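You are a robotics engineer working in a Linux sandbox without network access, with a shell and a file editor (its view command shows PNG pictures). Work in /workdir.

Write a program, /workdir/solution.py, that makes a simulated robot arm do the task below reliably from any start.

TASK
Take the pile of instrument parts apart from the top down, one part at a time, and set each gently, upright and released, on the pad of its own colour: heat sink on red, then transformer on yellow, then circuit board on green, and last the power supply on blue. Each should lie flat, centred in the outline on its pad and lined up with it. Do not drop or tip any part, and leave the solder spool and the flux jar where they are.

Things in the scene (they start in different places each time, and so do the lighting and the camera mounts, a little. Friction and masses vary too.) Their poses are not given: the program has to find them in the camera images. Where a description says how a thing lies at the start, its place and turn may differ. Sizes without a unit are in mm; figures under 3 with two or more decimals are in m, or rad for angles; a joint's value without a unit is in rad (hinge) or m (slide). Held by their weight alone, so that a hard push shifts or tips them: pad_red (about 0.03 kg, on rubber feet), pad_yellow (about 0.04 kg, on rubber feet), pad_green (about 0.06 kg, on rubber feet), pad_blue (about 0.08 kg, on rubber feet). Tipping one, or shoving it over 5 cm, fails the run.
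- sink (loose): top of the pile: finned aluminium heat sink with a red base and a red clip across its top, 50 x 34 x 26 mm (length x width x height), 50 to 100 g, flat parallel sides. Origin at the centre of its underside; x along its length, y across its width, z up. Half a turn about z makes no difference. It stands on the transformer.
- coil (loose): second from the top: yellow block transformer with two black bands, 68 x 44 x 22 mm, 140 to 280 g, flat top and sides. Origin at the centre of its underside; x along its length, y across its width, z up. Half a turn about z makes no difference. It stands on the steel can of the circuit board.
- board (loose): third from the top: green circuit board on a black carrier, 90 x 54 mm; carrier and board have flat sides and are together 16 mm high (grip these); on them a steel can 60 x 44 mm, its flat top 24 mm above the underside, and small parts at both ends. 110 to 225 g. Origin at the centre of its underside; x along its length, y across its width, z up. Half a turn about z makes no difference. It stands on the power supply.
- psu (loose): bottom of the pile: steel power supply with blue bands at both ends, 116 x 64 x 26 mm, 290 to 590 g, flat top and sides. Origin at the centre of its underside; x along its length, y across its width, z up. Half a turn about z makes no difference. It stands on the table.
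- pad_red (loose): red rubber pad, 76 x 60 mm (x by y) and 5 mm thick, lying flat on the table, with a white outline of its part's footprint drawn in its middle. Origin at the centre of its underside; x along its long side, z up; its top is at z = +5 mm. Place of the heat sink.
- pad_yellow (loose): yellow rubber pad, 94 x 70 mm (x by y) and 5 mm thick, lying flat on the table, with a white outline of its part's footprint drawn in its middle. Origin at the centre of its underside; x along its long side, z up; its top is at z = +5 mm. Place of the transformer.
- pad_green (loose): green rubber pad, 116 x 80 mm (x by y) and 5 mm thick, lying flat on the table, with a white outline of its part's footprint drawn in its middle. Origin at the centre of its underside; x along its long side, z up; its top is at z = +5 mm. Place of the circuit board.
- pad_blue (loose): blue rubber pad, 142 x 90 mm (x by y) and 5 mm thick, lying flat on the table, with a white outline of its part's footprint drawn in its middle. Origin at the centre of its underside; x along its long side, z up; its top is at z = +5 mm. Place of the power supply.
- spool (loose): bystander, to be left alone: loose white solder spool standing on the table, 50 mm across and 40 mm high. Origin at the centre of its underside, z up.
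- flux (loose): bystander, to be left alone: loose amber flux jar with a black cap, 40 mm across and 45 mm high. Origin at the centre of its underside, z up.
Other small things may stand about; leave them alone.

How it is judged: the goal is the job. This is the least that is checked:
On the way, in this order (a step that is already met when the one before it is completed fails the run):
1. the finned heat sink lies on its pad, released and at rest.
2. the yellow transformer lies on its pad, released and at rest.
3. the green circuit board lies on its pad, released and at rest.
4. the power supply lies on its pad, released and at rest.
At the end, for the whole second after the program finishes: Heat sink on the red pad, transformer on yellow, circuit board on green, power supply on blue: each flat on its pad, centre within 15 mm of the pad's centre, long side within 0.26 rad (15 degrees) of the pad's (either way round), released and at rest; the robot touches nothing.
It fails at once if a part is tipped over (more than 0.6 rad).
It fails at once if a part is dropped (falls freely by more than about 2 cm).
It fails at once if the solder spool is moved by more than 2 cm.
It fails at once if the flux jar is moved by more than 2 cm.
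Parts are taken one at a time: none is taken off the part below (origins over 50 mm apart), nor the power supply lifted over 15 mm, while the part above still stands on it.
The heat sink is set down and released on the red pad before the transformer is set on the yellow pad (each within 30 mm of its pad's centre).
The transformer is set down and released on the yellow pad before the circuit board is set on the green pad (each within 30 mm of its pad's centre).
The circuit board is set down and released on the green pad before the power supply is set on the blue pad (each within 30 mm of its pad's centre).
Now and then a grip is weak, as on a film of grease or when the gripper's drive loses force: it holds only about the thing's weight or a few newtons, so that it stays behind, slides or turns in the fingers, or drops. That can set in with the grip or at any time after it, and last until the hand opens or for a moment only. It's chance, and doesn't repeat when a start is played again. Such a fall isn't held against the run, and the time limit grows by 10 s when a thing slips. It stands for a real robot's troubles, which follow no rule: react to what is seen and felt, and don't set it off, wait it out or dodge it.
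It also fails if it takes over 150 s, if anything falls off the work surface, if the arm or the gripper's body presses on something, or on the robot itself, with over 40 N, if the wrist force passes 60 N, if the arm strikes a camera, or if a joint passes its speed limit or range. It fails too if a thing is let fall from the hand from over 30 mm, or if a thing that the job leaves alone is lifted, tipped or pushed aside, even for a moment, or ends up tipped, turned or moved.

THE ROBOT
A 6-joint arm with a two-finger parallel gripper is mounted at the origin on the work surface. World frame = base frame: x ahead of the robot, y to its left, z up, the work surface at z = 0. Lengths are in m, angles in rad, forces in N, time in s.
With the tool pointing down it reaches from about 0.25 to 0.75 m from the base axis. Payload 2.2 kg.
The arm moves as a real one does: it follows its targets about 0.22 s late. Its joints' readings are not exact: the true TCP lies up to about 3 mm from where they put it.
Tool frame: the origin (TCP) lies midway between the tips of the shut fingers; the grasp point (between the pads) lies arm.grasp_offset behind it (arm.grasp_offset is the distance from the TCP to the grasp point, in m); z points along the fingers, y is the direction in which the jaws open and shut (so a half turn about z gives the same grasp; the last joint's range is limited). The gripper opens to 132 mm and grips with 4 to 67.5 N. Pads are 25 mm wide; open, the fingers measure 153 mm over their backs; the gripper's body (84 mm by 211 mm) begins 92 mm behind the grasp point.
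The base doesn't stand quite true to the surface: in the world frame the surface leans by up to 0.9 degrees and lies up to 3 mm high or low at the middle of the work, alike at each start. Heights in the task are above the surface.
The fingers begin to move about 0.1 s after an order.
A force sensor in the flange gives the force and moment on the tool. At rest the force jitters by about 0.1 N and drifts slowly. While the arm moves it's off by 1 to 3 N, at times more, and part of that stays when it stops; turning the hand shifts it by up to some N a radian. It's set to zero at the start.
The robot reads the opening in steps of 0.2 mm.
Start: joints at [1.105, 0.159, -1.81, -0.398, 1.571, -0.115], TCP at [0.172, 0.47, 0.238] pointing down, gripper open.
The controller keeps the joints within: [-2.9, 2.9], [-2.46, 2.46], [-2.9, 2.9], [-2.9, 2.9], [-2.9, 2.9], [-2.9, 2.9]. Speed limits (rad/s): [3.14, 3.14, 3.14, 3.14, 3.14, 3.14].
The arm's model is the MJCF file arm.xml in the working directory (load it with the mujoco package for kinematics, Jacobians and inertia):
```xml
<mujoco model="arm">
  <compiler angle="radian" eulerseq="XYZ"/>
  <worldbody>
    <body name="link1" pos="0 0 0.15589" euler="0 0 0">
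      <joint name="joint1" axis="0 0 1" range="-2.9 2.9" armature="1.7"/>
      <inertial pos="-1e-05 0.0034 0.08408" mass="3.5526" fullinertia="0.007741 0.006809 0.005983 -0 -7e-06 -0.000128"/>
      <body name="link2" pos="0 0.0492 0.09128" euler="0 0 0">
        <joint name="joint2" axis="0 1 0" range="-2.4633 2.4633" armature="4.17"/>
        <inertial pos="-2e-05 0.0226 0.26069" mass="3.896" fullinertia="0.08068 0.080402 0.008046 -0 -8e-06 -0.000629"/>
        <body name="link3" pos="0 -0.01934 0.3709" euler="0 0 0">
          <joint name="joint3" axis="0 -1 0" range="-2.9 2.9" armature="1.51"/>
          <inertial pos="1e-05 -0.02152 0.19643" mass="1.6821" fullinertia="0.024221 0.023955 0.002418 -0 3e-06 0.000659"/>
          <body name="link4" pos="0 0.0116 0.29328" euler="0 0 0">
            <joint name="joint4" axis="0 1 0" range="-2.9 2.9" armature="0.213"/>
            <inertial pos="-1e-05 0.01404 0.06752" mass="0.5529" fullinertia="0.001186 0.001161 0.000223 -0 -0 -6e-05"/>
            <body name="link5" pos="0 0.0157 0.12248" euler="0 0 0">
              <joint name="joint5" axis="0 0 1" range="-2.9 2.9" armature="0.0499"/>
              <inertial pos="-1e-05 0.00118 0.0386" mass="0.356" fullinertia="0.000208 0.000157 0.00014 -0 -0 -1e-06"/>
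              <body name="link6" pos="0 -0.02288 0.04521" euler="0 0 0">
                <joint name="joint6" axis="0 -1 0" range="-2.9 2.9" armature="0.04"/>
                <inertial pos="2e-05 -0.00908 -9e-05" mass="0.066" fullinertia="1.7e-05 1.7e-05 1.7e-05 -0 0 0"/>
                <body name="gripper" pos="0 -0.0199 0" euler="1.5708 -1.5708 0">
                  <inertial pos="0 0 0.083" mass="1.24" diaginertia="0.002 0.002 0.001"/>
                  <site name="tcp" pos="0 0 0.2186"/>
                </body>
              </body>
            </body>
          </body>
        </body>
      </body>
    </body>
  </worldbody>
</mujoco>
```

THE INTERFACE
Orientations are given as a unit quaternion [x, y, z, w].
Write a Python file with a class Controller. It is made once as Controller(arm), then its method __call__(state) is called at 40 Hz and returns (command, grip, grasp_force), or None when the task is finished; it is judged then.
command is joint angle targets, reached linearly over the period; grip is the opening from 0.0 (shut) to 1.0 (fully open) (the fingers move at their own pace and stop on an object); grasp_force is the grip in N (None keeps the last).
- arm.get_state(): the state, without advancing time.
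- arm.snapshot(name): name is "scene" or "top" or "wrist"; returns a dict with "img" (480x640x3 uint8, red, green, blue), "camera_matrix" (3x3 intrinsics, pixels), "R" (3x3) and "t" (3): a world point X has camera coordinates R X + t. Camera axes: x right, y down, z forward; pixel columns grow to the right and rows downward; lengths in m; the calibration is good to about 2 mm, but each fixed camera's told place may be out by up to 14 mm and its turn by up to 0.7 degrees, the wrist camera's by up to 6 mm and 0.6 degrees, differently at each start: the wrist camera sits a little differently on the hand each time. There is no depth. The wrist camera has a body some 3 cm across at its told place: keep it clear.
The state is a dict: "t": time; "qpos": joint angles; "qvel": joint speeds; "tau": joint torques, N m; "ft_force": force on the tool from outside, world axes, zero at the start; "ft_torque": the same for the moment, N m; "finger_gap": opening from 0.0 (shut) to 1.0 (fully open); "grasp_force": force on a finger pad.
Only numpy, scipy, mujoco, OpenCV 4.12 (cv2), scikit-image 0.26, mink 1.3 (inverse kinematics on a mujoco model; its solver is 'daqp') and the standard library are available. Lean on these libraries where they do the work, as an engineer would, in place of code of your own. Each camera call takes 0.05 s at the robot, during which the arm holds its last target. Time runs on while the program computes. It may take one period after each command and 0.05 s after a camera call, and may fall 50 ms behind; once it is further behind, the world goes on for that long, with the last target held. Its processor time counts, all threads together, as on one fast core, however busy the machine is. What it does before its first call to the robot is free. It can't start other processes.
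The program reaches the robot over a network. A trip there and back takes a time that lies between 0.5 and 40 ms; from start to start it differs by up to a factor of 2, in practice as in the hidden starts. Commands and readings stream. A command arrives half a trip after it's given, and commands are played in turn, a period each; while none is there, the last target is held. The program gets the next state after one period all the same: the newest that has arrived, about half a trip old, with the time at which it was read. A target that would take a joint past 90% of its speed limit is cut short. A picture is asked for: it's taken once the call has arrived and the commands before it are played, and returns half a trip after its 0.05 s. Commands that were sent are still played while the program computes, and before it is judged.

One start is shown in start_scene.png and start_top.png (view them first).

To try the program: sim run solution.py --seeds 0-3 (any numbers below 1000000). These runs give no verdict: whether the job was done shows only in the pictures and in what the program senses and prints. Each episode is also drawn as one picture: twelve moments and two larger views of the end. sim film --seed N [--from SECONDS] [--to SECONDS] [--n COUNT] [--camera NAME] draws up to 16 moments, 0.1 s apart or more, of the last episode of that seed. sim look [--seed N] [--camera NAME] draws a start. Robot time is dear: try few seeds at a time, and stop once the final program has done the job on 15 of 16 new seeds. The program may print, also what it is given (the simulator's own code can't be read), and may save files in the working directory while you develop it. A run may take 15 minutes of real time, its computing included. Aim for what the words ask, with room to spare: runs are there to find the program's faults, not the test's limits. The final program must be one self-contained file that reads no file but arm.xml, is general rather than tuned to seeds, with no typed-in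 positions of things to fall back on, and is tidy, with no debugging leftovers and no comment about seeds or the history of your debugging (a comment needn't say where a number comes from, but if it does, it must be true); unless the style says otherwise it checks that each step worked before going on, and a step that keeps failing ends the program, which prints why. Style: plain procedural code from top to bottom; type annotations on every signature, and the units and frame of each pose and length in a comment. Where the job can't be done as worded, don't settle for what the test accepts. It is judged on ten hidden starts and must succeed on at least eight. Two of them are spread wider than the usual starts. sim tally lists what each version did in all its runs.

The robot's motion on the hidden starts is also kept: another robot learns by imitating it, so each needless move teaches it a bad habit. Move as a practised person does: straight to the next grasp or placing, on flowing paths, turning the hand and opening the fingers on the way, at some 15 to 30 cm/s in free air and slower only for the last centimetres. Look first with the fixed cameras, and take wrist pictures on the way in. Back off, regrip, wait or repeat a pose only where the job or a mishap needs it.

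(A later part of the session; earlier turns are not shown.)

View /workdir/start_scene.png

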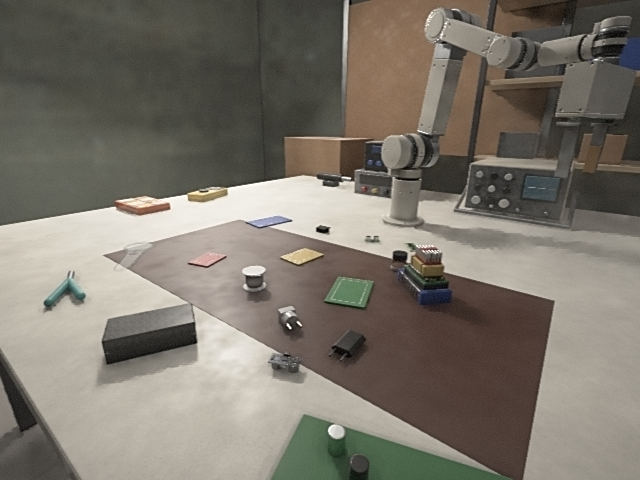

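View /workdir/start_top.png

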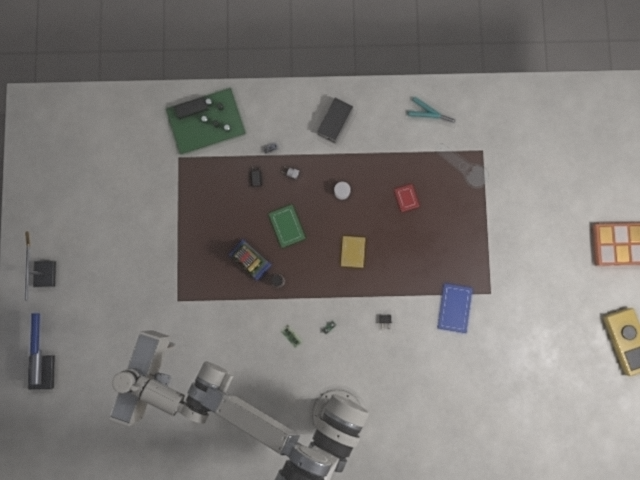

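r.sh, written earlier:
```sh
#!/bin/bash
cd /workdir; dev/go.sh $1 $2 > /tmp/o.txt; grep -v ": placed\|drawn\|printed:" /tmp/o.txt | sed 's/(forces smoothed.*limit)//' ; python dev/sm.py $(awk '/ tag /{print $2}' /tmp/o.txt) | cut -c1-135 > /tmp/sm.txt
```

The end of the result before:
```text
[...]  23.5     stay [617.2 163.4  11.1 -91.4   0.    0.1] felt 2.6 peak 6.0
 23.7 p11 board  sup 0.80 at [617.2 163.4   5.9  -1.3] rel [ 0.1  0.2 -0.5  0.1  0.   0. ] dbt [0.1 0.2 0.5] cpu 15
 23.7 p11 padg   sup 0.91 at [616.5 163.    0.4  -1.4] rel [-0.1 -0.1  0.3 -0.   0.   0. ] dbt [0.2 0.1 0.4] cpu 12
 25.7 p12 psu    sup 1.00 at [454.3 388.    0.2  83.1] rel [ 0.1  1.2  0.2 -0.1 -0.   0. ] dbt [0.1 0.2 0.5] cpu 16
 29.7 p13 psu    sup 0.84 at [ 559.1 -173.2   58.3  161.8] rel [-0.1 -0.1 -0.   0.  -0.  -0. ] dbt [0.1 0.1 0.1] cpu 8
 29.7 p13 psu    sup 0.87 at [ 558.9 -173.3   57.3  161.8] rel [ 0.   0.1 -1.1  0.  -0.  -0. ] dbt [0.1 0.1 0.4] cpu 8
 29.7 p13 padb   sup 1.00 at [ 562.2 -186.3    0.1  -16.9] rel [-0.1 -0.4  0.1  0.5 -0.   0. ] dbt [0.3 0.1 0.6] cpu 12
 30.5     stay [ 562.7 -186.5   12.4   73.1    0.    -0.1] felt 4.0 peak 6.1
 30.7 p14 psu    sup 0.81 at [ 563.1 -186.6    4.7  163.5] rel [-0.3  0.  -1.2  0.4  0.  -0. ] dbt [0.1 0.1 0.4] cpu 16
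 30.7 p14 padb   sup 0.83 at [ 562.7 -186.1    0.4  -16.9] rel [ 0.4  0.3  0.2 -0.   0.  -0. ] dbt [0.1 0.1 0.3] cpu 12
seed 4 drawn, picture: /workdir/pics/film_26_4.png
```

```bash
cd /workdir && python dev/an.py df5db2 >/dev/null
```

View /tmp/m.png

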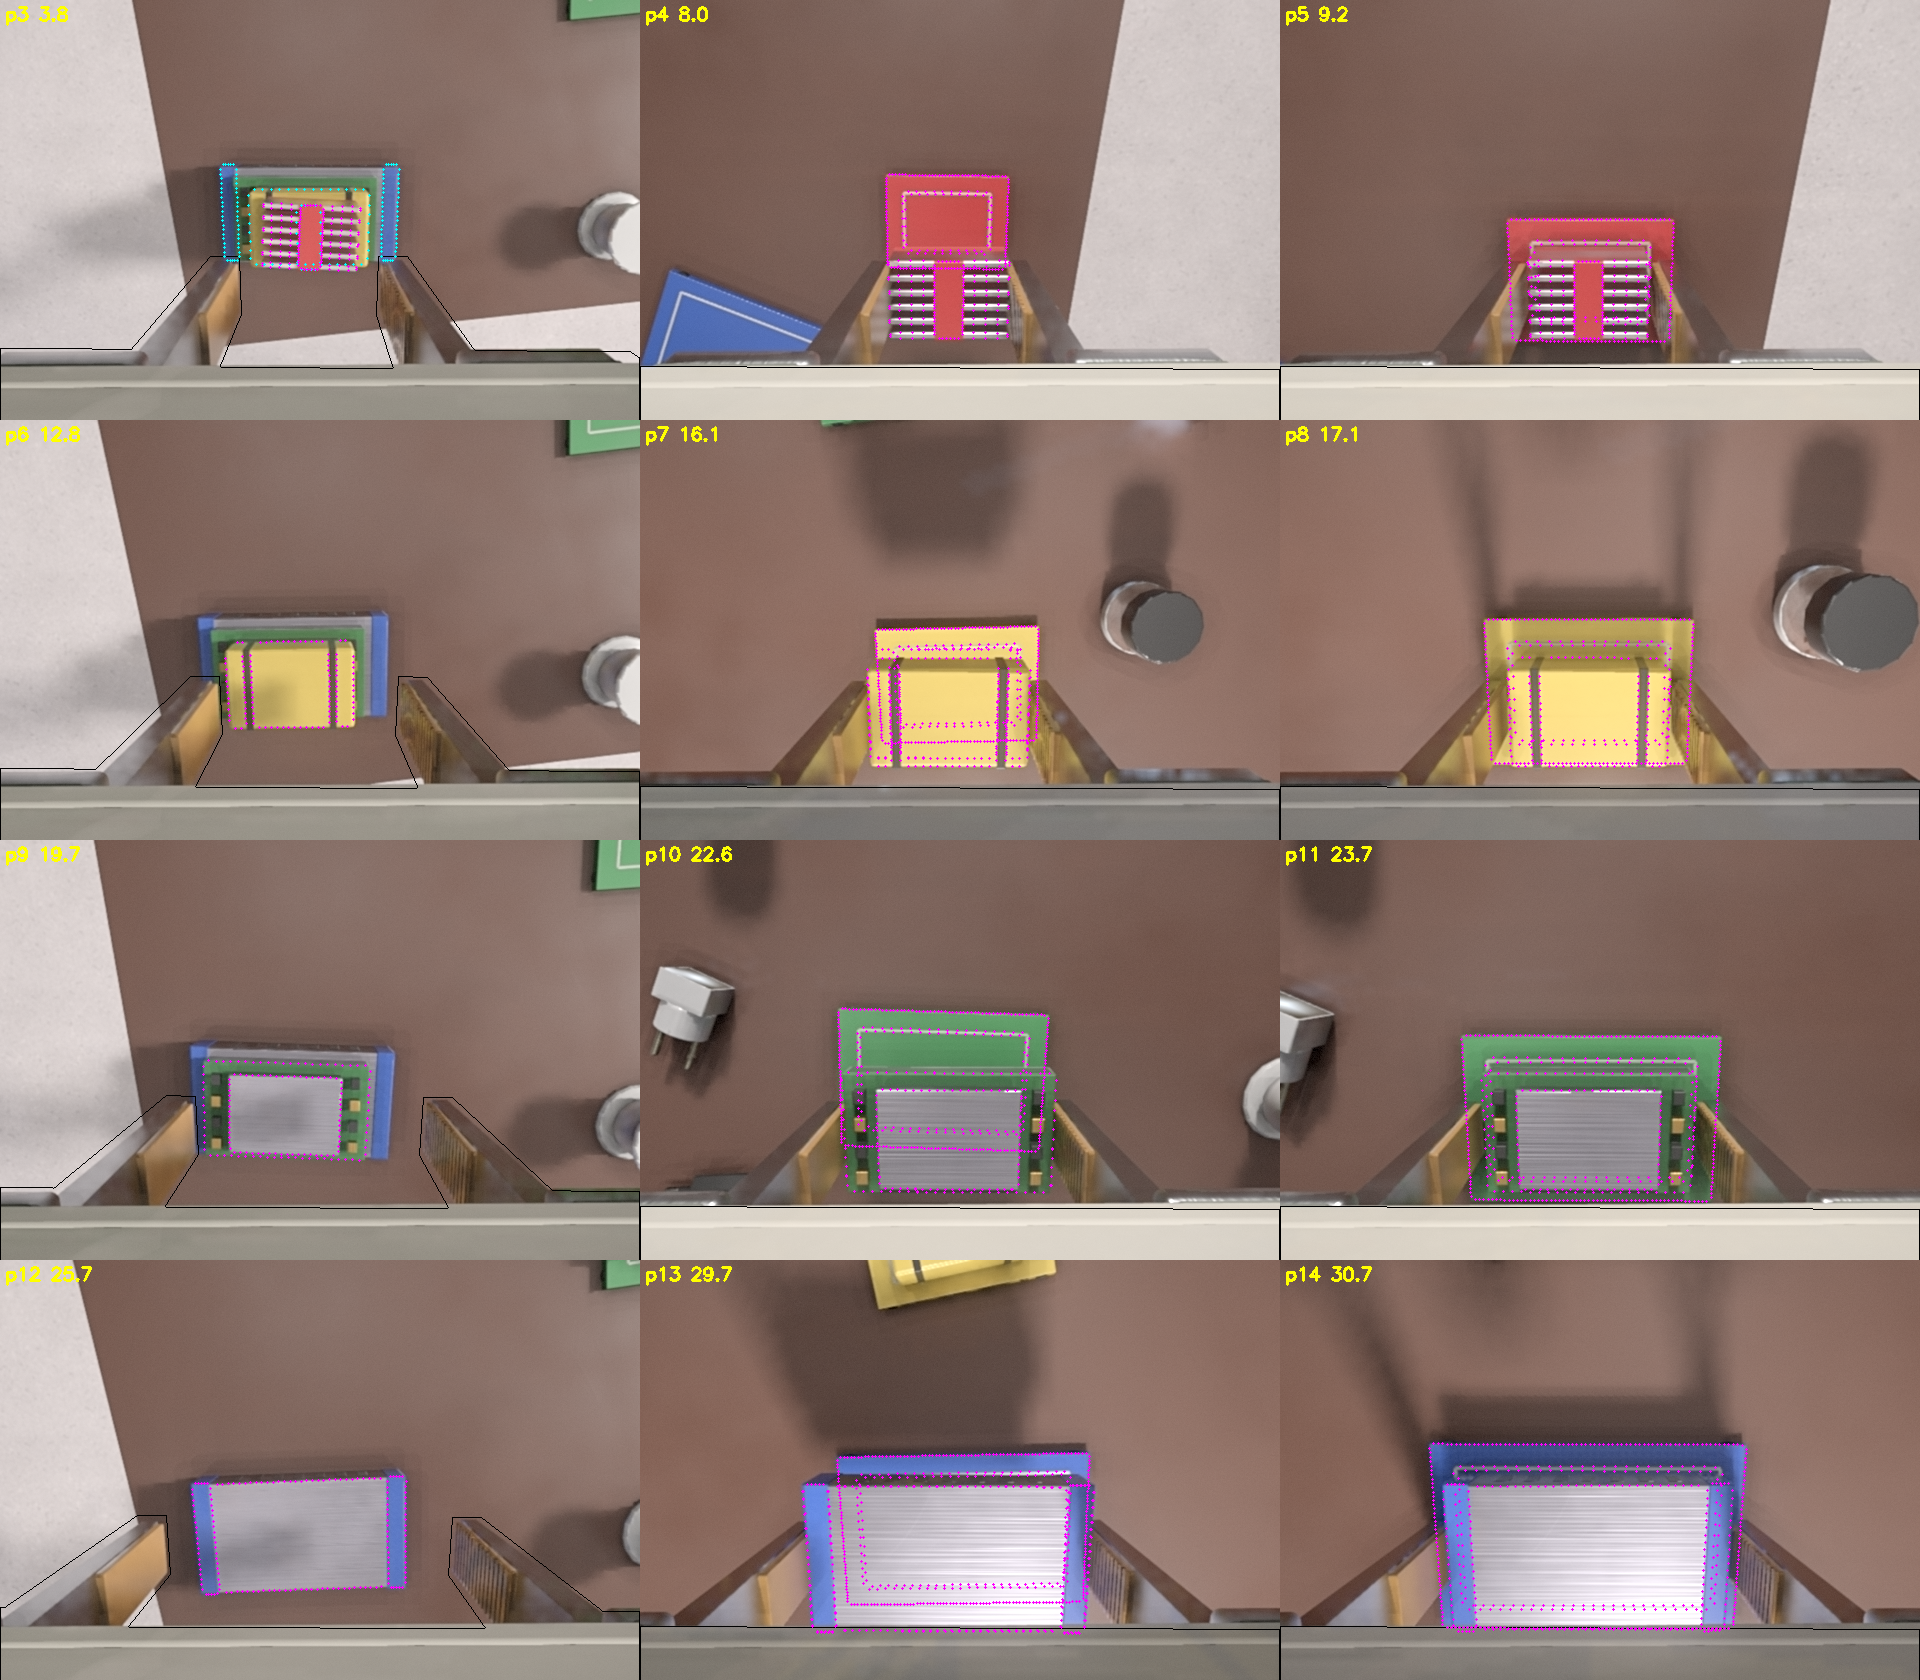

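```bash
cd /workdir && python - <<'E'
import sys; sys.path.insert(0,'dev')
from ed import Ed
e=Ed()
e.rep("if seen.support > 0.6 and seen.doubt[:2].max() < 0.0015:","if seen.support > 0.52 and seen.doubt[:2].max() < 0.0015:")
e.rep("0.026, 0.004, 14.0, 0.013, BOARD_EDGES","0.026, 0.005, 14.0, 0.013, BOARD_EDGES")
e.save()
E
cat > dev/inj_late.py <<'E'

# drop each part once during its final descent
import random as _r
_S=dict(p0=None,done=set(),z=0,t=None)
_rng=_r.SystemRandom()
def inject(R,r):
    if R.least_gap<0: _S['p0']=None; _S['t']=None; return r
    part=min(PARTS,key=lambda p:abs(p.size[1]-p.slack-R.least_gap))
    if part.name in _S['done']: return r
    p=hand_pose(R)[:3,3]
    if _S['p0'] is None: _S['p0']=p; _S['z']=_rng.uniform(0.035,0.075)
    if _S['t'] is None and np.linalg.norm((p-_S['p0'])[:2])>0.12 and p[2]<_S['z']: _S['t']=R.clock
    if _S['t'] is not None:
        if R.clock-_S['t']<0.01: print('injected drop',part.name,round(R.state['t'],2),round(_S['z'],3))
        if R.clock-_S['t']>0.15: _S['done'].add(part.name)
        return r[0],(R.least_gap+part.slack+0.002)/FULL_OPENING,r[2]
    return r
E
dev/r.sh 12 dev/inj_late.py; cat /tmp/sm.txt; grep drawn /tmp/o.txt
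```

```text
seed 12: ran (32.42 s, 0.62 s of it while the program computed)
  peaks : {'wrist_N': 22.31, 'joint_speed': 0.49}
    injected drop heat sink 6.42 0.048
    injected drop transformer 12.74 0.044
    injected drop circuit board 18.18 0.066
    18.8 s, circuit board: it lies askew on its pad
    injected drop power supply 28.82 0.062
    29.2 s, power supply: it lies askew on its pad
    tag 6ab270
1 run
== 6ab270
  2.5 p2  pile   sup 0.56 at [470.2  85.2   0.   79. ] rel [-14.9  -0.3   0.   -0.6   0.    0. ] dbt [0.2 0.3 0.1] cpu 519
  2.5 p2  sink   sup 0.94 at [471.   84.5  72.2  88. ] rel [-0.5 -1.   0.2  9.1  0.   0. ] dbt [0.4 0.1 1.1] cpu 12
  6.0 p3  sink   sup 0.87 at [ 543.3 -355.    88.4  -14.9] rel [ 0.4 -0.4 -0.   0.  -0.   0. ] dbt [0.1 0.1 0.1] cpu 8
  6.0 p3  sink   sup 0.85 at [ 543.  -354.9   87.5  -14.9] rel [-0.  -0.4 -0.9  0.  -0.   0. ] dbt [0.4 0.1 1. ] cpu 8
  6.0 p3  padr   sup 0.70 at [ 546.9 -361.9   -0.2  -16.8] rel [ 2.1 -1.2 -0.2 -0.4  0.   0. ] dbt [0.2 0.2 0.6] cpu 8
  6.7     stay [ 547.1 -361.8   15.8  -16.8   -0.     0. ] felt 13.9 peak 13.8
  6.9 p4  sink   sup 0.89 at [ 548.7 -363.1    5.8  -16.5] rel [ 1.6 -0.3 -3.2  0.3  0.  -0. ] dbt [0.4 0.1 0.9] cpu 18
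  6.9 p4  padr   sup 1.00 at [ 547.4 -361.6   -0.3  -16.6] rel [ 0.4  0.5 -0.1  0.2  0.   0. ] dbt [0.2 0.2 0.6] cpu 12
  9.6 p5  coil   sup 0.96 at [469.8  83.2  50.1  85.2] rel [-2.1 -0.   0.1  6.2 -0.  -0. ] dbt [0.2 0.2 0.7] cpu 8
 12.5 p6  coil   sup 0.70 at [460.3 281.4  60.3  -0.9] rel [ 0.1 -1.2  0.   0.   0.   0. ] dbt [0.1 0.3 0.1] cpu 12
 12.5 p6  coil   sup 0.69 at [460.4 281.6  60.5  -0.9] rel [ 0.2 -1.   0.2  0.   0.   0. ] dbt [0.3 0.3 0.7] cpu 8
 12.5 p6  coil   sup 0.78 at [457.3 281.9  56.2  -0.9] rel [-2.9 -0.7 -4.1 -0.   4.1  0. ] dbt [1.  0.2 1.5] cpu 12
 12.5 p6  pady   sup 0.95 at [461.4 289.3   0.3  -3.1] rel [-0.4 -0.7  0.3 -0.3 -0.   0. ] dbt [0.1 0.2 0.6] cpu 12
 13.1     stay [463.3 289.2  15.6  -3.1  -0.1  -0. ] felt 19.8 peak 20.9
 13.2 p7  coil   sup 0.60 at [462.7 290.3   5.8  -3.2] rel [-0.2  2.2 -4.1 -0.1 -0.  -0. ] dbt [0.3 0.3 0.7] cpu 12
 13.2 p7  pady   sup 1.00 at [461.5 289.1   0.5  -2.9] rel [ 0.1 -0.3  0.2  0.1 -0.   0. ] dbt [0.1 0.2 0.5] cpu 12
 15.3 p8  board  sup 0.92 at [468.8  83.7  25.7  83.2] rel [-1.8  1.1 -0.3  4.3  0.   0. ] dbt [0.2 0.1 0.6] cpu 16
 18.2 p9  board  sup 0.83 at [643.1 194.3  55.    3.5] rel [ 0.3 -0.3  0.   0.   0.   0. ] dbt [0.1 0.1 0.1] cpu 8
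 18.2 p9  board  sup 0.83 at [643.1 194.3  55.1   3.5] rel [ 0.3 -0.3  0.1  0.   0.   0. ] dbt [0.2 0.1 0.5] cpu 8
 18.2 p9  padg   sup 0.74 at [647.  203.2  -0.1   1.5] rel [-0.3  0.1 -0.1 -0.6  0.  -0. ] dbt [0.1 0.2 0.6] cpu 20
 18.6     stay [648.4 202.1  20.8   1.7  -0.1  -0. ] felt 16.4 peak 24.6
 18.8 p10 board  sup 0.52 at [643.5 195.7   5.9   2.9] rel [-5.2 -6.  -9.2  1.2 -0.   0. ] dbt [0.3 0.1 1. ] cpu 12
 18.8 p10 padg   sup 0.73 at [647.1 203.2  -0.3   1.5] rel [ 0.1  0.  -0.1  0.   0.   0. ] dbt [0.1 0.2 0.5] cpu 16
 20.1 p11 board  sup 0.80 at [641.9 191.6   8.    1.8] rel [ -1.6  -4.1 -18.    1.8  -0.    0. ] dbt [0.3 0.2 1.1] cpu 296
 20.1 p11 board  sup 0.83 at [641.  191.4   5.1   1.7] rel [-2.5 -4.3  3.1  1.7  0.   0. ] dbt [0.3 0.1 1. ] cpu 140
 20.1 p11 board  sup 0.83 at [640.5 191.6   4.5   1.7] rel [-1.4  0.  -3.4 -0.1  1.6  0.7] dbt [0.6 0.5 1.4] cpu 48
 20.1 p11 board  sup 0.83 at [640.4 191.5   4.5   1.7] rel [-0.6  0.2 -0.7 -0.1  1.7  0.7] dbt [0.6 0.5 1.4] cpu 36
 20.7 p12 board  sup 0.82 at [641.3 191.4   5.5   1.8] rel [ 0.2 -0.   0.4  0.1  0.   0. ] dbt [0.3 0.1 0.8] cpu 12
 22.3 p13 board  sup 0.79 at [646.5 194.9  50.1   1.4] rel [ 0.4 -0.3 -0.  -0.   0.   0. ] dbt [0.1 0.1 0.1] cpu 8
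 22.3 p13 board  sup 0.79 at [646.5 194.9  50.    1.4] rel [ 0.3 -0.3 -0.2 -0.   0.   0. ] dbt [0.2 0.1 0.5] cpu 8
 22.3 p13 padg   sup 0.80 at [647.  203.3  -0.4   1.4] rel [-0.1  0.1 -0.2 -0.1  0.  -0. ] dbt [0.1 0.2 0.6] cpu 12
 23.3     stay [647.3 203.7  11.1   1.4  -0.1   0. ] felt 3.6 peak 4.6
 23.4 p14 board  sup 0.62 at [647.5 203.4   5.2   1.5] rel [ 0.1 -0.  -0.3  0.1  0.   0. ] dbt [0.2 0.1 0.5] cpu 12
 23.4 p14 padg   sup 1.00 at [647.1 203.2  -0.5   1.4] rel [ 0.1 -0.1 -0.1  0.   0.  -0. ] dbt [0.1 0.2 0.4] cpu 12
 25.4 p15 psu    sup 0.93 at [470.9  85.7   0.4  79.1] rel [ 0.6 -0.7  0.4  0.1  0.  -0. ] dbt [0.1 0.1 0.4] cpu 16
 28.7 p16 psu    sup 0.73 at [ 582.1 -146.4   53.7  -18.5] rel [ 0.3 -0.4 -0.  -0.   0.  -0. ] dbt [0.1 0.1 0.1] cpu 12
 28.7 p16 psu    sup 0.75 at [ 581.9 -146.3   52.7  -18.5] rel [ 0.2 -0.4 -1.1  0.  -0.   0. ] dbt [0.1 0.1 0.5] cpu 20
 28.7 p16 psu    sup 0.75 at [ 582.3 -146.4   52.4  -18.5] rel [ 0.6 -0.4 -1.3  0.  -0.7  0. ] dbt [0.6 0.1 0.6] cpu 24
 28.7 p16 padb   sup 0.73 at [ 587.8 -150.6    0.1  -20.6] rel [-0.2  0.   0.1 -0.3 -0.   0. ] dbt [0.1 0.3 0.5] cpu 12
 29.0     stay [ 588.4 -150.5   30.9  -20.2   -0.1    0. ] felt 8.7 peak 8.8
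 29.2 p17 psu    sup 0.62 at [ 586.8 -154.3   28.9  -20.7] rel [-0.4 -3.7  4.9 -0.5  0.   0. ] dbt [0.1 0.1 0.6] cpu 8
 29.2 p17 padb   sup 0.86 at [ 588.1 -150.6    0.   -20.6] rel [ 0.3  0.1 -0.  -0.  -0.   0. ] dbt [0.1 0.2 0.5] cpu 8
 30.4 p18 psu    sup 0.75 at [ 585.3 -149.     7.   -20.9] rel [ -1.4   5.2   7.  -20.9  -0.    0. ] dbt [0.2 0.2 0.6] cpu 124
 30.4 p18 psu    sup 0.91 at [ 587.3 -150.3   11.7  -21. ] rel [ 2.3 -0.5  4.6 -0.  -3.6  0.1] dbt [0.5 0.5 1. ] cpu 92
seed 12 drawn, picture: /workdir/pics/film_27_12.png
```

View /workdir/pics/film_27_12.png

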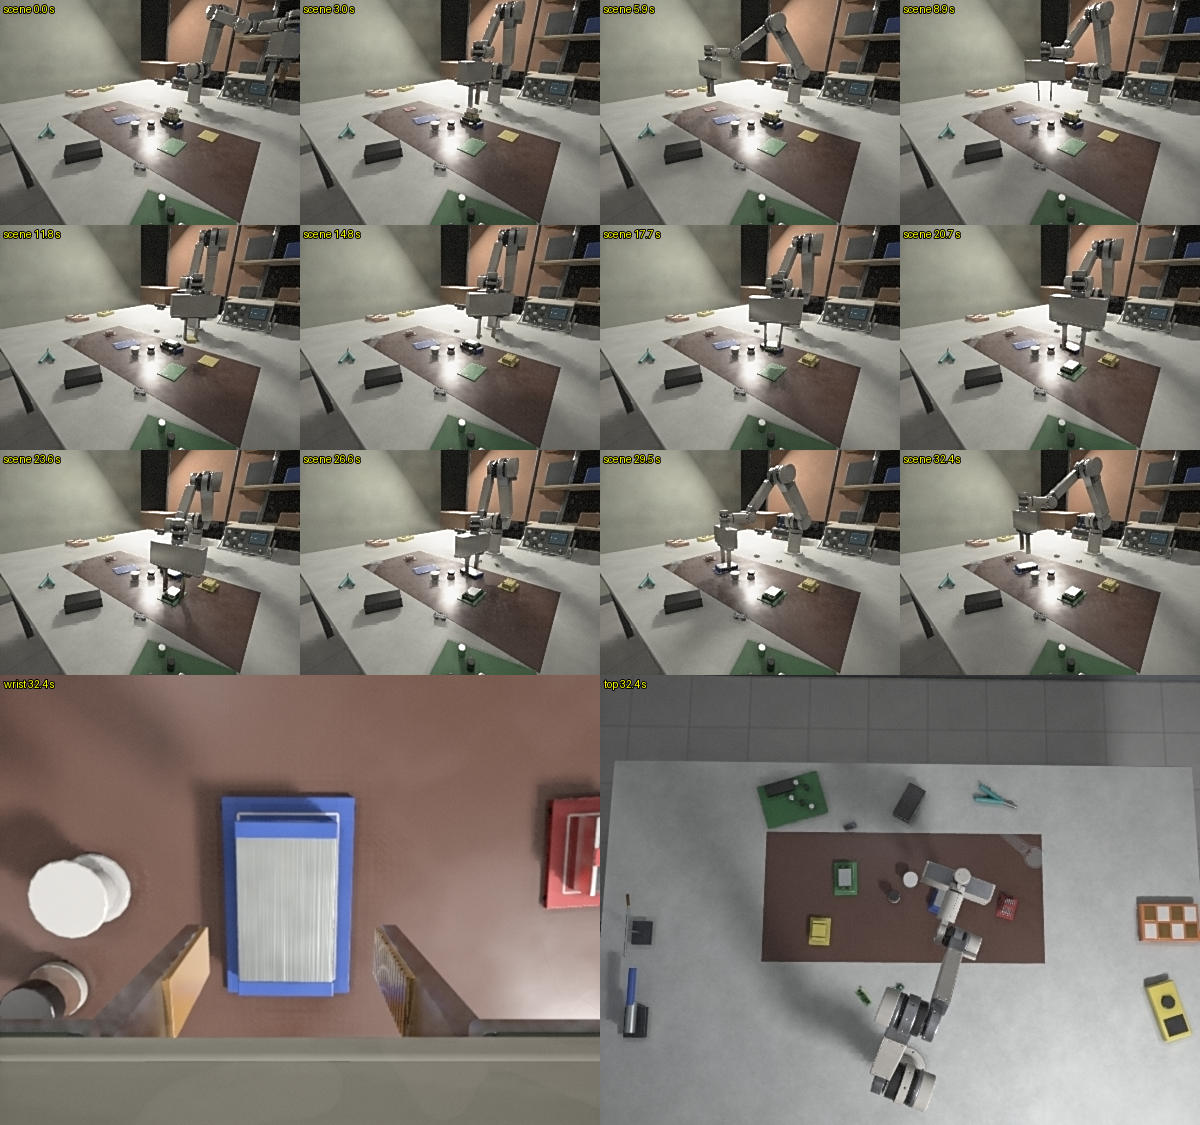

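```bash
cd /workdir && python - <<'E'
import sys; sys.path.insert(0,'dev')
from ed import Ed
e=Ed()
e.between("        for first in range(0, len(poses), 4096):","    return total / len(edges)","""        size = 30000 // probes.shape[1]  # small batches stay in the processor's cache
        for batch in (slice(first, first + size) for first in range(0, len(poses), size)):
            u, v, w = (cameras[batch, axis] @ probes for axis in range(3))
            values = cv2.remap(strength, u / w, v / w, cv2.INTER_NEAREST, borderValue=np.nan)
            high, low = np.hsplit(values, 2)
            contrast = np.clip((high - low) / CLEAR_CUE[int(cue)], -1, 1)
            total[batch] += np.where(np.isnan(contrast), 0.25, contrast).sum(axis=1)
""")
e.save()
E
python dev/t_cpu.py; OPENBLAS_NUM_THREADS=1 python dev/t_cpu.py;  sed -i 's/^print(T.*/import cProfile; cProfile.run("for i in range(20): locate(v,PILE_EDGES,f[\\"guess\\"],f[\\"spread\\"])",sort="tottime")/' dev/t_cpu.py; python dev/t_cpu.py | head -20
```

```text
[(37, 47, 3647), (36, 56, 1296), (34, 62, 0), (28, 29, 0), (20, 20, 0), (27, 39, 0), (24, 33, 0), (24, 32, 0), (22, 31, 0), (31, 52, 0), (21, 21, 0), (20, 20, 0), (20, 20, 0), (20, 20, 0), (21, 21, 0), (20, 20, 0), (19, 19, 0), (20, 20, 0), (22, 23, 0), (27, 27, 0), (26, 26, 0), (21, 22, 0), (26, 26, 0), (26, 26, 0), (25, 25, 0), (19, 19, 0), (21, 21, 0), (22, 22, 0), (18, 18, 0), (22, 22, 0)] 7
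[(36, 41, 3646), (41, 72, 1298), (31, 43, 0), (27, 38, 0), (31, 49, 0), (47, 112, 0), (37, 72, 0), (39, 64, 0), (22, 27, 0), (27, 44, 0), (22, 23, 0), (27, 39, 0), (25, 35, 0), (24, 34, 0), (22, 29, 0), (28, 45, 0), (34, 52, 0), (21, 24, 0), (33, 58, 0), (36, 71, 0), (31, 74, 0), (37, 55, 0), (36, 53, 0), (22, 23, 0), (32, 49, 0), (35, 76, 0), (37, 51, 0), (33, 60, 0), (43, 71, 0), (26, 39, 0)] 1
         71603 function calls in 0.697 seconds

   Ordered by: internal time

   ncalls  tottime  percall  cumtime  percall filename:lineno(function)
      720    0.150    0.000    0.150    0.000 solution.py:108(cue_strength)
       40    0.105    0.003    0.464    0.012 solution.py:274(contrast_scores)
      680    0.066    0.000    0.066    0.000 {remap}
       20    0.045    0.002    0.183    0.009 solution.py:327(refine)
     2480    0.036    0.000    0.036    0.000 solution.py:287(<genexpr>)
     1580    0.034    0.000    0.034    0.000 {method 'reduce' of 'numpy.ufunc' objects}
      740    0.017    0.000    0.017    0.000 _methods.py:98(_clip)
       20    0.015    0.001    0.514    0.026 solution.py:295(search)
      120    0.014    0.000    0.020    0.000 solution.py:63(make_pose)
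       60    0.013    0.000    0.057    0.001 solution.py:306(measure_edges)
      620    0.012    0.000    0.036    0.000 _shape_base_impl.py:749(array_split)
      540    0.011    0.000    0.011    0.000 solution.py:227(project)
      420    0.010    0.000    0.011    0.000 _linalg.py:207(_commonType)
     1860    0.009    0.000    0.009    0.000 {method 'swapaxes' of 'numpy.ndarray' objects}
     2420    0.007    0.000    0.007    0.000 {built-in method numpy.array}
```

```bash
cd /workdir && cat > dev/t_force.py <<'E'
import glob,pickle,numpy as np
for f in sorted(glob.glob('/workdir/dev/data/run_*.pkl')):
    d=pickle.load(open(f,'rb')); L=d['log']
    fz=np.array([l['ft_force'][2] for l in L]); z=np.array([l['hand'][2] for l in L]); t=np.array([l['t'] for l in L]); held=np.array([bool(l['held']) for l in L])
    p=np.array([fz[i]-np.median(fz[max(0,i-39):i+1]) for i in range(len(fz))]); vz=np.r_[0,np.diff(z)]
    out=[]
    for e in d['ev']:
        m=(t>e[1]-1.2)&(t<e[1])&(z>e[2][2,3]+0.004); m2=(t>e[1]-1.2)&(t<e[1]-.12)&(z<e[2][2,3]+0.004)
        out.append('%.1f/%.1f'%(p[m].max(initial=0),p[m2].max(initial=0)))
    print(f[-10:-4],out,'open desc %.1f'%p[(~held)&(vz<-0.0005)].max(initial=0),'all moving %.1f'%p[np.abs(vz)>.001].max())
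E
python dev/t_force.py
```

```text
1bcba6 ['1.0/0.6', '1.2/0.8', '2.2/0.2', '0.5/0.4'] open desc 3.8 all moving 2.3
327e2e [] open desc 2.4 all moving 2.4
3f7a22 ['0.9/0.4', '2.7/0.0', '1.5/0.8', '3.5/3.4'] open desc 39.0 all moving 39.0
6ab270 ['2.0/0.0', '3.1/0.0', '3.3/0.0', '0.0/0.9', '2.8/0.0'] open desc 19.8 all moving 16.4
87c277 ['2.7/0.3', '2.0/0.9', '1.9/0.8', '1.7/0.5'] open desc 3.9 all moving 3.9
8c787e ['1.6/0.3', '1.7/0.5', '2.2/0.7', '2.2/1.0'] open desc 3.1 all moving 3.1
9c8043 ['1.6/0.3', '2.4/0.4', '2.1/0.4', '1.6/1.0'] open desc 3.0 all moving 3.4
cfc515 ['0.9/0.5', '2.5/0.4', '0.8/0.6', '1.6/0.8', '3.2/2.7'] open desc 3.2 all moving 3.2
d912dc ['0.9/0.2', '2.4/0.5', '2.2/0.4', '2.3/0.8'] open desc 3.3 all moving 3.3
db303d ['1.3/0.7', '2.4/0.4', '1.5/0.4', '0.6/0.5'] open desc 2.5 all moving 2.5
dcc347 ['1.9/0.3', '2.0/0.6', '2.2/0.5', '2.3/0.3'] open desc 3.2 all moving 3.2
df5db2 ['1.9/0.5', '1.4/0.6', '1.9/0.9', '1.4/0.0'] open desc 2.2 all moving 3.3
fd4932 ['1.7/0.6', '2.2/0.6', '2.3/0.4', '2.4/0.7'] open desc 2.0 all moving 2.9
```

```bash
cd /workdir && python - <<'E'
import sys; sys.path.insert(0,'dev')
from ed import Ed
e=Ed()
e.between("def put_down(","def on_its_pad(",'''def touch_down(robot: Robot, goal: np.ndarray) -> Motion:
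    """Come down to a place and creep on below it; stop as soon as the held part meets something."""
    steer(robot, goal)
    creep = HOVER + 0.005
    add_stroke(robot, -creep * UP, end_time(robot) - 0.15, creep / CREEP_SPEED, 0.1)
    deadline = end_time(robot) + 0.25
    while robot.clock < deadline:
        yield from tick(robot)
        if push_felt(robot) > (2.5 if hand_pose(robot)[2, 3] < goal[2] + 0.002 else 7):
            break
    stay(robot)


def put_down(robot: Robot, scene: Scene, index: int, in_hand: np.ndarray) -> Motion:
    """Carry the held part (posed thus in the hand frame) to its pad and set it down."""
    part, here = PARTS[index], end_place(robot)
    goal = least_turn(release_places(scene, index, in_hand, WRIST_RANGE), here)
    height = max(here[2], obstacle_top(index) - in_hand[2, 3]) + HEADROOM
    arrival = set_off(robot, above(goal, height))
    descend(robot, goal, free=HEADROOM - 0.005)
    yield from run_until(robot, arrival - 0.1)
    for _ in range(2):
        view, hand = wrist_view(robot)
        in_hand = look_in_hand(view, hand, part, in_hand)
        look_at_pad(past_fingers(robot, view, hand), scene, index, hand @ in_hand)
        goal = least_turn(release_places(scene, index, in_hand, np.pi), goal)
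        yield from touch_down(robot, goal)
        if hand_pose(robot)[2, 3] < goal[2] + 0.005:
            break
        print(f"{robot.state['t']:.1f} s, {part.name}: it touched earlier than expected")
        yield from run_until(robot, robot.clock + 0.25)
    scene.parts[index] = hand_pose(robot) @ in_hand


def let_go(robot: Robot, width: float) -> Motion:
    """Open the fingers around a part of this width (m); return once they have left it."""
    gap, deadline = finger_gap(robot), robot.clock + 0.8
    robot.least_gap, robot.opening = -1.0, width + 2 * FINGER_ROOM
    while finger_gap(robot) < gap + 0.002:
        yield from tick(robot)
        if robot.clock > deadline:
            raise GiveUp("the fingers do not open")


''')
e.rep("""            check_placing(robot, scene, index)
            return
""","""            yield from let_go(robot, PARTS[index].size[1 - by_ends])
            check_placing(robot, scene, index)
            return
""")
e.rep("""        robot.least_gap, robot.opening = -1.0, part.size[1] + 2 * FINGER_ROOM
    brake""","""        robot.least_gap, robot.opening = -1.0, robot.least_gap + part.slack + 2 * FINGER_ROOM
    brake""")
e.save()
E
awk 'length>100{print FILENAME":"FNR": "length": "$0}' solution.py; python -m pyflakes solution.py 2>&1 | head
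```

```text
solution.py:349: 101:             step = np.linalg.solve(information, jacobian.T @ (weights * offsets) - away / doubt ** 2)
solution.py:370: 104:         _, _, stats, centres = cv2.connectedComponentsWithStats((strength > threshold).astype(np.uint8))
solution.py:372: 102:         spots = [back_project(view, centre, 0.0) for centre in centres[(sizes > 0.5) & (sizes < 1.6)]]
solution.py:373: 101:         sightings = [locate(view, PAD_RIMS[index], make_pose(spot), (0.02, 0.02, 0, 0, 0, np.pi / 2))
solution.py:382: 101:     """The pile in the top view: where red, yellow and blue meet away from the pads (table frame)."""
solution.py:387: 101:     rim = [(REACH * np.cos(angle), REACH * np.sin(angle), 0) for angle in np.linspace(-1.6, 1.6, 17)]
solution.py:461: 103:     return within / 2 - ramp / (2 * np.pi) * np.sin(np.pi * within / ramp) + np.maximum(time - ramp, 0)
solution.py:640: 103:     """A wrist picture with the gripper's body blanked out, and the hand's pose (table frame) in it."""
solution.py:757: 105:                                      & (abs(y) < part.size[1] / 2 + 0.002) & (z < part.size[2] - 0.003)):
solution.py:768: 104:                key=lambda place: abs(place[3] - here[3]) + abs(least_turn(onward, place)[3] - place[3]))
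```

```bash
cd /workdir && python - <<'E'
import sys; sys.path.insert(0,'dev')
from ed import Ed
e=Ed()
e.rep("""            step = np.linalg.solve(information, jacobian.T @ (weights * offsets) - away / doubt ** 2)
""","""            pull = jacobian.T @ (weights * offsets) - away / doubt ** 2
            step = np.linalg.solve(information, pull)
""")
e.between("        _, _, stats, centres = cv2.conn","        best = max(sightings, key=lambda sighting: sighting.support, default=None)","""        mask = (strength > threshold).astype(np.uint8)
        _, _, stats, centres = cv2.connectedComponentsWithStats(mask)
        sizes = stats[:, cv2.CC_STAT_AREA] * pixel ** 2 / np.prod(part.pad_size)
        guesses = [make_pose(back_project(view, centre, 0.0))
                   for centre in centres[(sizes > 0.5) & (sizes < 1.6)]]
        sightings = [locate(view, PAD_RIMS[index], guess, (0.02, 0.02, 0, 0, 0, np.pi / 2))
                     for guess in guesses if np.hypot(*guess[:2, 3]) < REACH]
""")
e.rep('"""The pile in the top view: where red, yellow and blue meet away from the pads (table frame)."""','"""The pile in the top view: where red, yellow and blue meet, off the pads (table frame)."""')
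e.rep("""    rim = [(REACH * np.cos(angle), REACH * np.sin(angle), 0) for angle in np.linspace(-1.6, 1.6, 17)]
    together = np.isnan(hide(view, np.eye(4), np.array(rim)).image[..., 0]).astype(np.float32)
""","""    angles = np.linspace(-1.6, 1.6, 17)
    in_reach = REACH * np.c_[np.cos(angles), np.sin(angles), np.zeros_like(angles)]
    together = np.isnan(hide(view, np.eye(4), in_reach).image[..., 0]).astype(np.float32)
""")
e.rep("""    return within / 2 - ramp / (2 * np.pi) * np.sin(np.pi * within / ramp) + np.maximum(time - ramp, 0)
""","""    on_ramp = within / 2 - ramp / (2 * np.pi) * np.sin(np.pi * within / ramp)
    return on_ramp + np.maximum(time - ramp, 0)
""")
e.rep('''"""A wrist picture with the gripper's body blanked out, and the hand's pose (table frame) in it."""''','''"""A wrist picture with the gripper's body blanked out, and the hand's pose (table frame)."""''')
e.rep("""        if other != index and np.any((abs(x) < part.size[0] / 2 + 0.002)
                                     & (abs(y) < part.size[1] / 2 + 0.002) & (z < part.size[2] - 0.003)):
""","""        over = (abs(x) < part.size[0] / 2 + 0.002) & (abs(y) < part.size[1] / 2 + 0.002)
        if other != index and np.any(over & (z < part.size[2] - 0.003)):
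""")
e.rep("""    goal = min(hand_places(scene.parts[index], grasp, WRIST_RANGE),
               key=lambda place: abs(place[3] - here[3]) + abs(least_turn(onward, place)[3] - place[3]))
""","""    choices = hand_places(scene.parts[index], grasp, WRIST_RANGE)
    turns = [abs(place[3] - here[3]) + abs(least_turn(onward, place)[3] - place[3])
             for place in choices]
    goal = choices[np.argmin(turns)]
""")
e.rep("""def make_robot(arm: Any) -> Robot:
""",'''def make_robot(arm: Any) -> Robot:
    """The robot at rest where it stands, with nothing planned."""
''')
e.rep("""    back = PARTS[index].size[1 - by_ends] / 2 + FINGER_ROOM + 0.011
    tips =""","""    back = PARTS[index].size[1 - by_ends] / 2 + FINGER_ROOM + 0.011
    # Points on the fingertips (m, hand frame).
    tips =""")
e.rep("""    top = (solid_of(part, 0) @ scene.parts[index][2, :3]).max() + scene.parts[index][2, 3]
""","""    # The part's highest corner (m above the surface).
    top = (solid_of(part, 0) @ scene.parts[index][2, :3]).max() + scene.parts[index][2, 3]
""")
e.rep("""    surface = min((pose[2, 3] - seat""","""    # The height (m, table frame) that the surface has if the part lies on it, a pad or the pile.
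    surface = min((pose[2, 3] - seat""")
e.rep("""    share = np.clip(-here[:2] @ change[:2]""","""    # Bend the way outwards if its point nearest the base axis (m, table frame) is too close.
    share = np.clip(-here[:2] @ change[:2]""")
e.rep("""    inner = finger_gap(robot) / 2 - 0.001
""","""    inner = finger_gap(robot) / 2 - 0.001  # m along the hand's y, as is outer
""")
e.rep("""    eye = make_pose(np.linalg.inv(robot.told_mount)[:3, 3])
""","""    eye = make_pose(np.linalg.inv(robot.told_mount)[:3, 3])  # hand frame; the fit turns about it
""")
e.rep("# The tip and the far side of each open finger pad against the paler table, hand frame.","# The tip and the far side of each open finger pad against the paler table (mm, hand frame).")
e.rep("# The whole pile from afar, in the power supply's frame.","# The whole pile from afar (mm, the power supply's frame).")
e.rep("FIN_OFFSETS = (3.2, 9.45, 15.75)  # mm from the heat sink's middle","# The edges of the parts (mm, each part's frame).\nFIN_OFFSETS = (3.2, 9.45, 15.75)  # mm from the heat sink's middle")
e.rep('''    """The hand's pose in a part's frame to grip it; higher up if one finger would be too low."""''','''    """The hand's pose in a part's frame to grip it by its sides or by its ends.

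    On a leaning part it is higher up, so that the lower finger stays clear of the surface.
    """''')
e.save()
E
awk 'length>100{print FILENAME":"FNR": "length": "$0}' solution.py
python - <<'E'
import ast,re
s=open('/workdir/solution.py').read(); t=ast.parse(s)
for n in ast.walk(t):
    if isinstance(n,ast.FunctionDef):
        if n.returns is None or any(a.annotation is None and a.arg!='self' for a in n.args.args): print('annot',n.name)
        if not ast.get_docstring(n): print('nodoc',n.name)
        if len(re.findall(r'\b'+n.name+r'\b',s))<2: print('unused',n.name)
for n in t.body:
    if isinstance(n,ast.Assign):
        for x in ast.walk(n.targets[0]):
            if isinstance(x,ast.Name) and len(re.findall(r'\b'+x.id+r'\b',s))<2: print('unused',x.id)
E
cat > dev/inj_early.py <<'E'

# fake one force spike high above each pad
_felt=push_felt; _done=set()
def push_felt(robot):
    if robot.least_gap>0 and round(robot.least_gap,3) not in _done and hand_pose(robot)[2,3]<0.035 and robot.strokes and any(s.rate[2]==-CREEP_SPEED or abs(s.rate[2]+CREEP_SPEED)<1e-9 for s in robot.strokes):
        _done.add(round(robot.least_gap,3)); return 9.0
    return _felt(robot)
E
dev/r.sh 15 dev/inj_early.py; cat /tmp/sm.txt
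```

```text
nodoc __init__
unused __init__
nodoc __call__
unused __call__
seed 15: ran (32.67 s, 0.05 s of it while the program computed)
  peaks : {'wrist_N': 5.13, 'joint_speed': 0.51}
    6.2 s, heat sink: it touched earlier than expected
    12.8 s, transformer: it touched earlier than expected
    17.6 s, circuit board: it slipped out of the fingers
    22.1 s, circuit board: it touched earlier than expected
    28.9 s, power supply: it touched earlier than expected
    tag cfc515
1 run
== cfc515
  2.8 p2  pile   sup 0.46 at [514.3 -31.3   0.  -80.6] rel [12.1  1.4  0.  -0.7 -0.   0. ] dbt [0.2 0.3 0.1] cpu 32
  2.8 p2  sink   sup 0.95 at [512.6 -33.1  71.8 -76.8] rel [ 1.5 -2.  -0.2  3.8  0.  -0. ] dbt [0.4 0.1 1. ] cpu 24
  5.7 p3  sink   sup 0.88 at [492.1 186.5  85.7  24.4] rel [ 1.3 -0.4 -0.   0.  -0.   0. ] dbt [0.1 0.1 0.1] cpu 12
  5.7 p3  sink   sup 0.86 at [491.9 186.4  85.3  24.4] rel [ 1.1 -0.4 -0.4  0.  -0.   0. ] dbt [0.4 0.1 1. ] cpu 12
  5.7 p3  padr   sup 1.00 at [489.2 194.2  -0.3  22.5] rel [ 1.  -0.1 -0.3 -0.5  0.  -0. ] dbt [0.2 0.2 0.6] cpu 12
  6.2     stay [491.1 191.1  32.7  22.2  -0.2   0.1] felt 0.2 peak 1.6
  6.5 p4  sink   sup 0.87 at [490.  190.3  18.3  22.2] rel [-0. -0. -0.  0. -0.  0.] dbt [0.1 0.1 0.1] cpu 16
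  6.5 p4  sink   sup 0.89 at [489.9 190.3  18.   22.2] rel [-0.1  0.  -0.3  0.   0.   0. ] dbt [0.4 0.1 0.9] cpu 13
  6.5 p4  padr   sup 0.78 at [488.9 193.6  -0.5  22.5] rel [-0.5 -0.5 -0.2  0.1  0.  -0. ] dbt [0.2 0.2 0.6] cpu 12
  7.3     stay [487.9 193.6  12.3  22.6  -0.1  -0. ] felt 3.3 peak 6.1
  7.4 p5  sink   sup 0.89 at [489.9 193.9   5.2  22.9] rel [ 0.4 -0.1 -0.2  0.4  0.  -0. ] dbt [0.4 0.1 0.9] cpu 20
  7.4 p5  padr   sup 1.00 at [489.3 193.6  -0.6  22.6] rel [ 0.4 -0.1 -0.1  0.1  0.  -0. ] dbt [0.2 0.2 0.6] cpu 16
  9.6 p6  coil   sup 0.91 at [512.7 -31.7  49.6 -73.5] rel [ 0.1 -1.6 -0.4  7.1  0.  -0. ] dbt [0.3 0.2 0.8] cpu 20
 12.5 p7  coil   sup 0.72 at [ 572.3 -204.6   62.6   22.1] rel [ 1.1 -0.3  0.   0.   0.   0. ] dbt [0.1 0.2 0.1] cpu 12
 12.5 p7  coil   sup 0.72 at [ 572.8 -204.5   63.6   22.1] rel [ 1.5 -0.4  1.  -0.   0.   0. ] dbt [0.3 0.2 0.6] cpu 12
 12.5 p7  coil   sup 0.72 at [ 572.3 -204.6   62.8   22.1] rel [ 1.  -0.3  0.3  0.   0.6  0. ] dbt [1.1 0.3 1.8] cpu 12
 12.5 p7  pady   sup 0.98 at [ 572.5 -208.6   -0.2   19.4] rel [-1.6  0.6 -0.2 -0.7  0.   0. ] dbt [0.1 0.2 0.6] cpu 16
 12.8     stay [ 576.1 -209.8   33.7   20.1   -0.2   -0.2] felt -0.6 peak 1.4
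 13.1 p8  coil   sup 0.68 at [ 572.6 -208.1   17.6   19.6] rel [0. 0. 0. 0. 0. 0.] dbt [0.1 0.3 0.1] cpu 16
 13.1 p8  coil   sup 0.68 at [ 573.1 -208.1   18.6   19.6] rel [ 0.5 -0.1  1.1 -0.   0.   0. ] dbt [0.3 0.3 0.6] cpu 12
 13.1 p8  coil   sup 0.68 at [ 572.6 -208.1   17.9   19.6] rel [-0.   0.   0.3 -0.   0.6  0. ] dbt [1.3 0.3 2. ] cpu 12
 13.1 p8  pady   sup 0.96 at [ 572.8 -208.2    0.1   19.7] rel [ 0.4  0.2  0.4  0.3 -0.   0. ] dbt [0.1 0.2 0.5] cpu 16
 13.9     stay [ 572.4 -208.5   10.8   19.7   -0.1   -0.1] felt 3.0 peak 5.7
 14.1 p9  coil   sup 0.67 at [ 574.3 -208.6    6.3   19.7] rel [ 0.7 -0.4  1.1 -0.   0.   0. ] dbt [0.3 0.2 0.7] cpu 16
 14.1 p9  pady   sup 1.00 at [ 573.  -208.2    0.3   19.7] rel [ 0.2 -0.   0.1 -0.1  0.  -0. ] dbt [0.1 0.2 0.5] cpu 20
 16.1 p10 board  sup 0.94 at [512.8 -29.6  25.6 -77.3] rel [-2.  -1.2 -0.4  3.3 -0.  -0. ] dbt [0.2 0.1 0.6] cpu 24
 18.4 p11 board  sup 0.97 at [507.8 -30.7  25.8 -77.1] rel [ -1.1  -2.9  -0.2 -77.1  -0.    0. ] dbt [0.2 0.1 0.8] cpu 143
 18.4 p11 board  sup 0.39 at [506.5 -41.8   3.1 -77.1] rel [ -2.5 -14.    1.1 -77.1  -0.   -0. ] dbt [1.6 0.6 3.5] cpu 127
 18.9 p12 board  sup 0.95 at [508.2 -30.1  24.7 -76.9] rel [-0.4  0.5 -1.1  0.2 -0.   0. ] dbt [0.2 0.1 0.7] cpu 24
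 21.9 p13 board  sup 0.77 at [618.2 250.3  58.6  19.8] rel [ 0.  -0.3  0.  -0.   0.   0. ] dbt [0.2 0.1 0.1] cpu 16
 21.9 p13 board  sup 0.75 at [618.4 250.4  59.3  19.8] rel [ 0.3 -0.3  0.7  0.   0.   0. ] dbt [0.2 0.1 0.6] cpu 16
 21.9 p13 padg   sup 0.69 at [621.6 260.   -0.2  17.1] rel [ 0.   0.3 -0.2 -0.8  0.  -0. ] dbt [0.1 0.2 0.7] cpu 20
 22.1     stay [619.7 257.   34.6  17.9   0.2   0. ] felt -0.4 peak 1.5
 22.4 p14 board  sup 0.62 at [622.3 258.5  23.2  17.5] rel [-0.   0.1  0.   0.   0.   0. ] dbt [0.2 0.1 0.1] cpu 16
 22.4 p14 board  sup 0.61 at [622.3 258.5  23.2  17.5] rel [-0.  0.  0.  0.  0.  0.] dbt [0.3 0.1 0.6] cpu 12
 22.4 p14 board  sup 0.65 at [621.4 258.2  22.2  17.5] rel [-1.   0.1 -1.1  0.   1.9  0. ] dbt [0.6 0.1 0.8] cpu 20
 22.4 p14 padg   sup 0.83 at [621.9 259.8  -0.4  17.4] rel [ 0.3 -0.3 -0.1  0.3  0.   0. ] dbt [0.1 0.2 0.4] cpu 20
 23.1     stay [620.9 259.6  10.   17.4   0.   -0. ] felt 2.6 peak 4.0
 23.3 p15 board  sup 0.72 at [622.3 260.    4.1  17.2] rel [ 0.5  0.2 -0.2 -0.2  0.   0. ] dbt [0.2 0.1 0.7] cpu 16
 23.3 p15 padg   sup 0.98 at [622.  259.9  -0.7  17.4] rel [ 0.1  0.  -0.3 -0.   0.  -0. ] dbt [0.1 0.2 0.4] cpu 19
 25.6 p16 psu    sup 0.97 at [514.4 -29.5  -0.1 -80.9] rel [-1.8  0.3 -0.1 -0.3  0.  -0. ] dbt [0.2 0.1 0.5] cpu 20
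 28.6 p17 psu    sup 0.53 at [ 549.9 -348.9   58.1   -9.3] rel [-0.9 -0.4 -0.   0.  -0.  -0. ] dbt [0.1 0.1 0.1] cpu 12
 28.6 p17 psu    sup 0.67 at [ 549.6 -348.5   55.3   -9.3] rel [-1.2 -0.2 -2.8  0.  -0.   0. ] dbt [0.2 0.1 0.7] cpu 16
 28.6 p17 psu    sup 0.67 at [ 550.9 -348.7   54.9   -9.3] rel [ 0.  -0.1 -3.1  0.  -2.2  0. ] dbt [0.7 0.1 0.8] cpu 20
 28.6 p17 padb   sup 0.75 at [ 551.8 -358.3   -0.2   -8.2] rel [-1.3 -0.1 -0.2 -0.5  0.  -0. ] dbt [0.1 0.2 0.6] cpu 20
 28.9     stay [ 553.1 -356.5   33.1   -7.9    0.2    0.1] felt -0.5 peak 2.2
 29.2 p18 psu    sup 0.75 at [ 552.4 -357.7   18.2   -8. ] rel [-0.1  0.   0.   0.  -0.  -0. ] dbt [0.1 0.1 0.1] cpu 16
 29.2 p18 psu    sup 0.72 at [ 552.4 -357.8   18.5   -8. ] rel [-0.1 -0.   0.3  0.  -0.  -0. ] dbt [0.2 0.1 0.7] cpu 20
 29.2 p18 psu    sup 0.71 at [ 553.2 -357.9   18.3   -8. ] rel [ 0.7 -0.1  0.1  0.  -1.4 -0. ] dbt [0.8 0.1 0.7] cpu 20
 29.2 p18 padb   sup 0.88 at [ 552.6 -358.2    0.3   -8.5] rel [ 0.8  0.3  0.5 -0.2 -0.   0. ] dbt [0.1 0.1 0.4] cpu 16
 30.4     stay [ 554.5 -358.2   12.3   -8.5   -0.     0. ] felt 2.8 peak 4.6
 30.5 p19 psu    sup 0.82 at [ 554.3 -358.5    3.1   -8. ] rel [ 1.6 -0.1  0.2  0.5  0.  -0. ] dbt [0.1 0.1 0.6] cpu 20
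 30.5 p19 padb   sup 1.00 at [ 552.6 -358.     0.2   -8.5] rel [ 0.   0.1 -0.1 -0.   0.  -0. ] dbt [0.1 0.1 0.4] cpu 12
```

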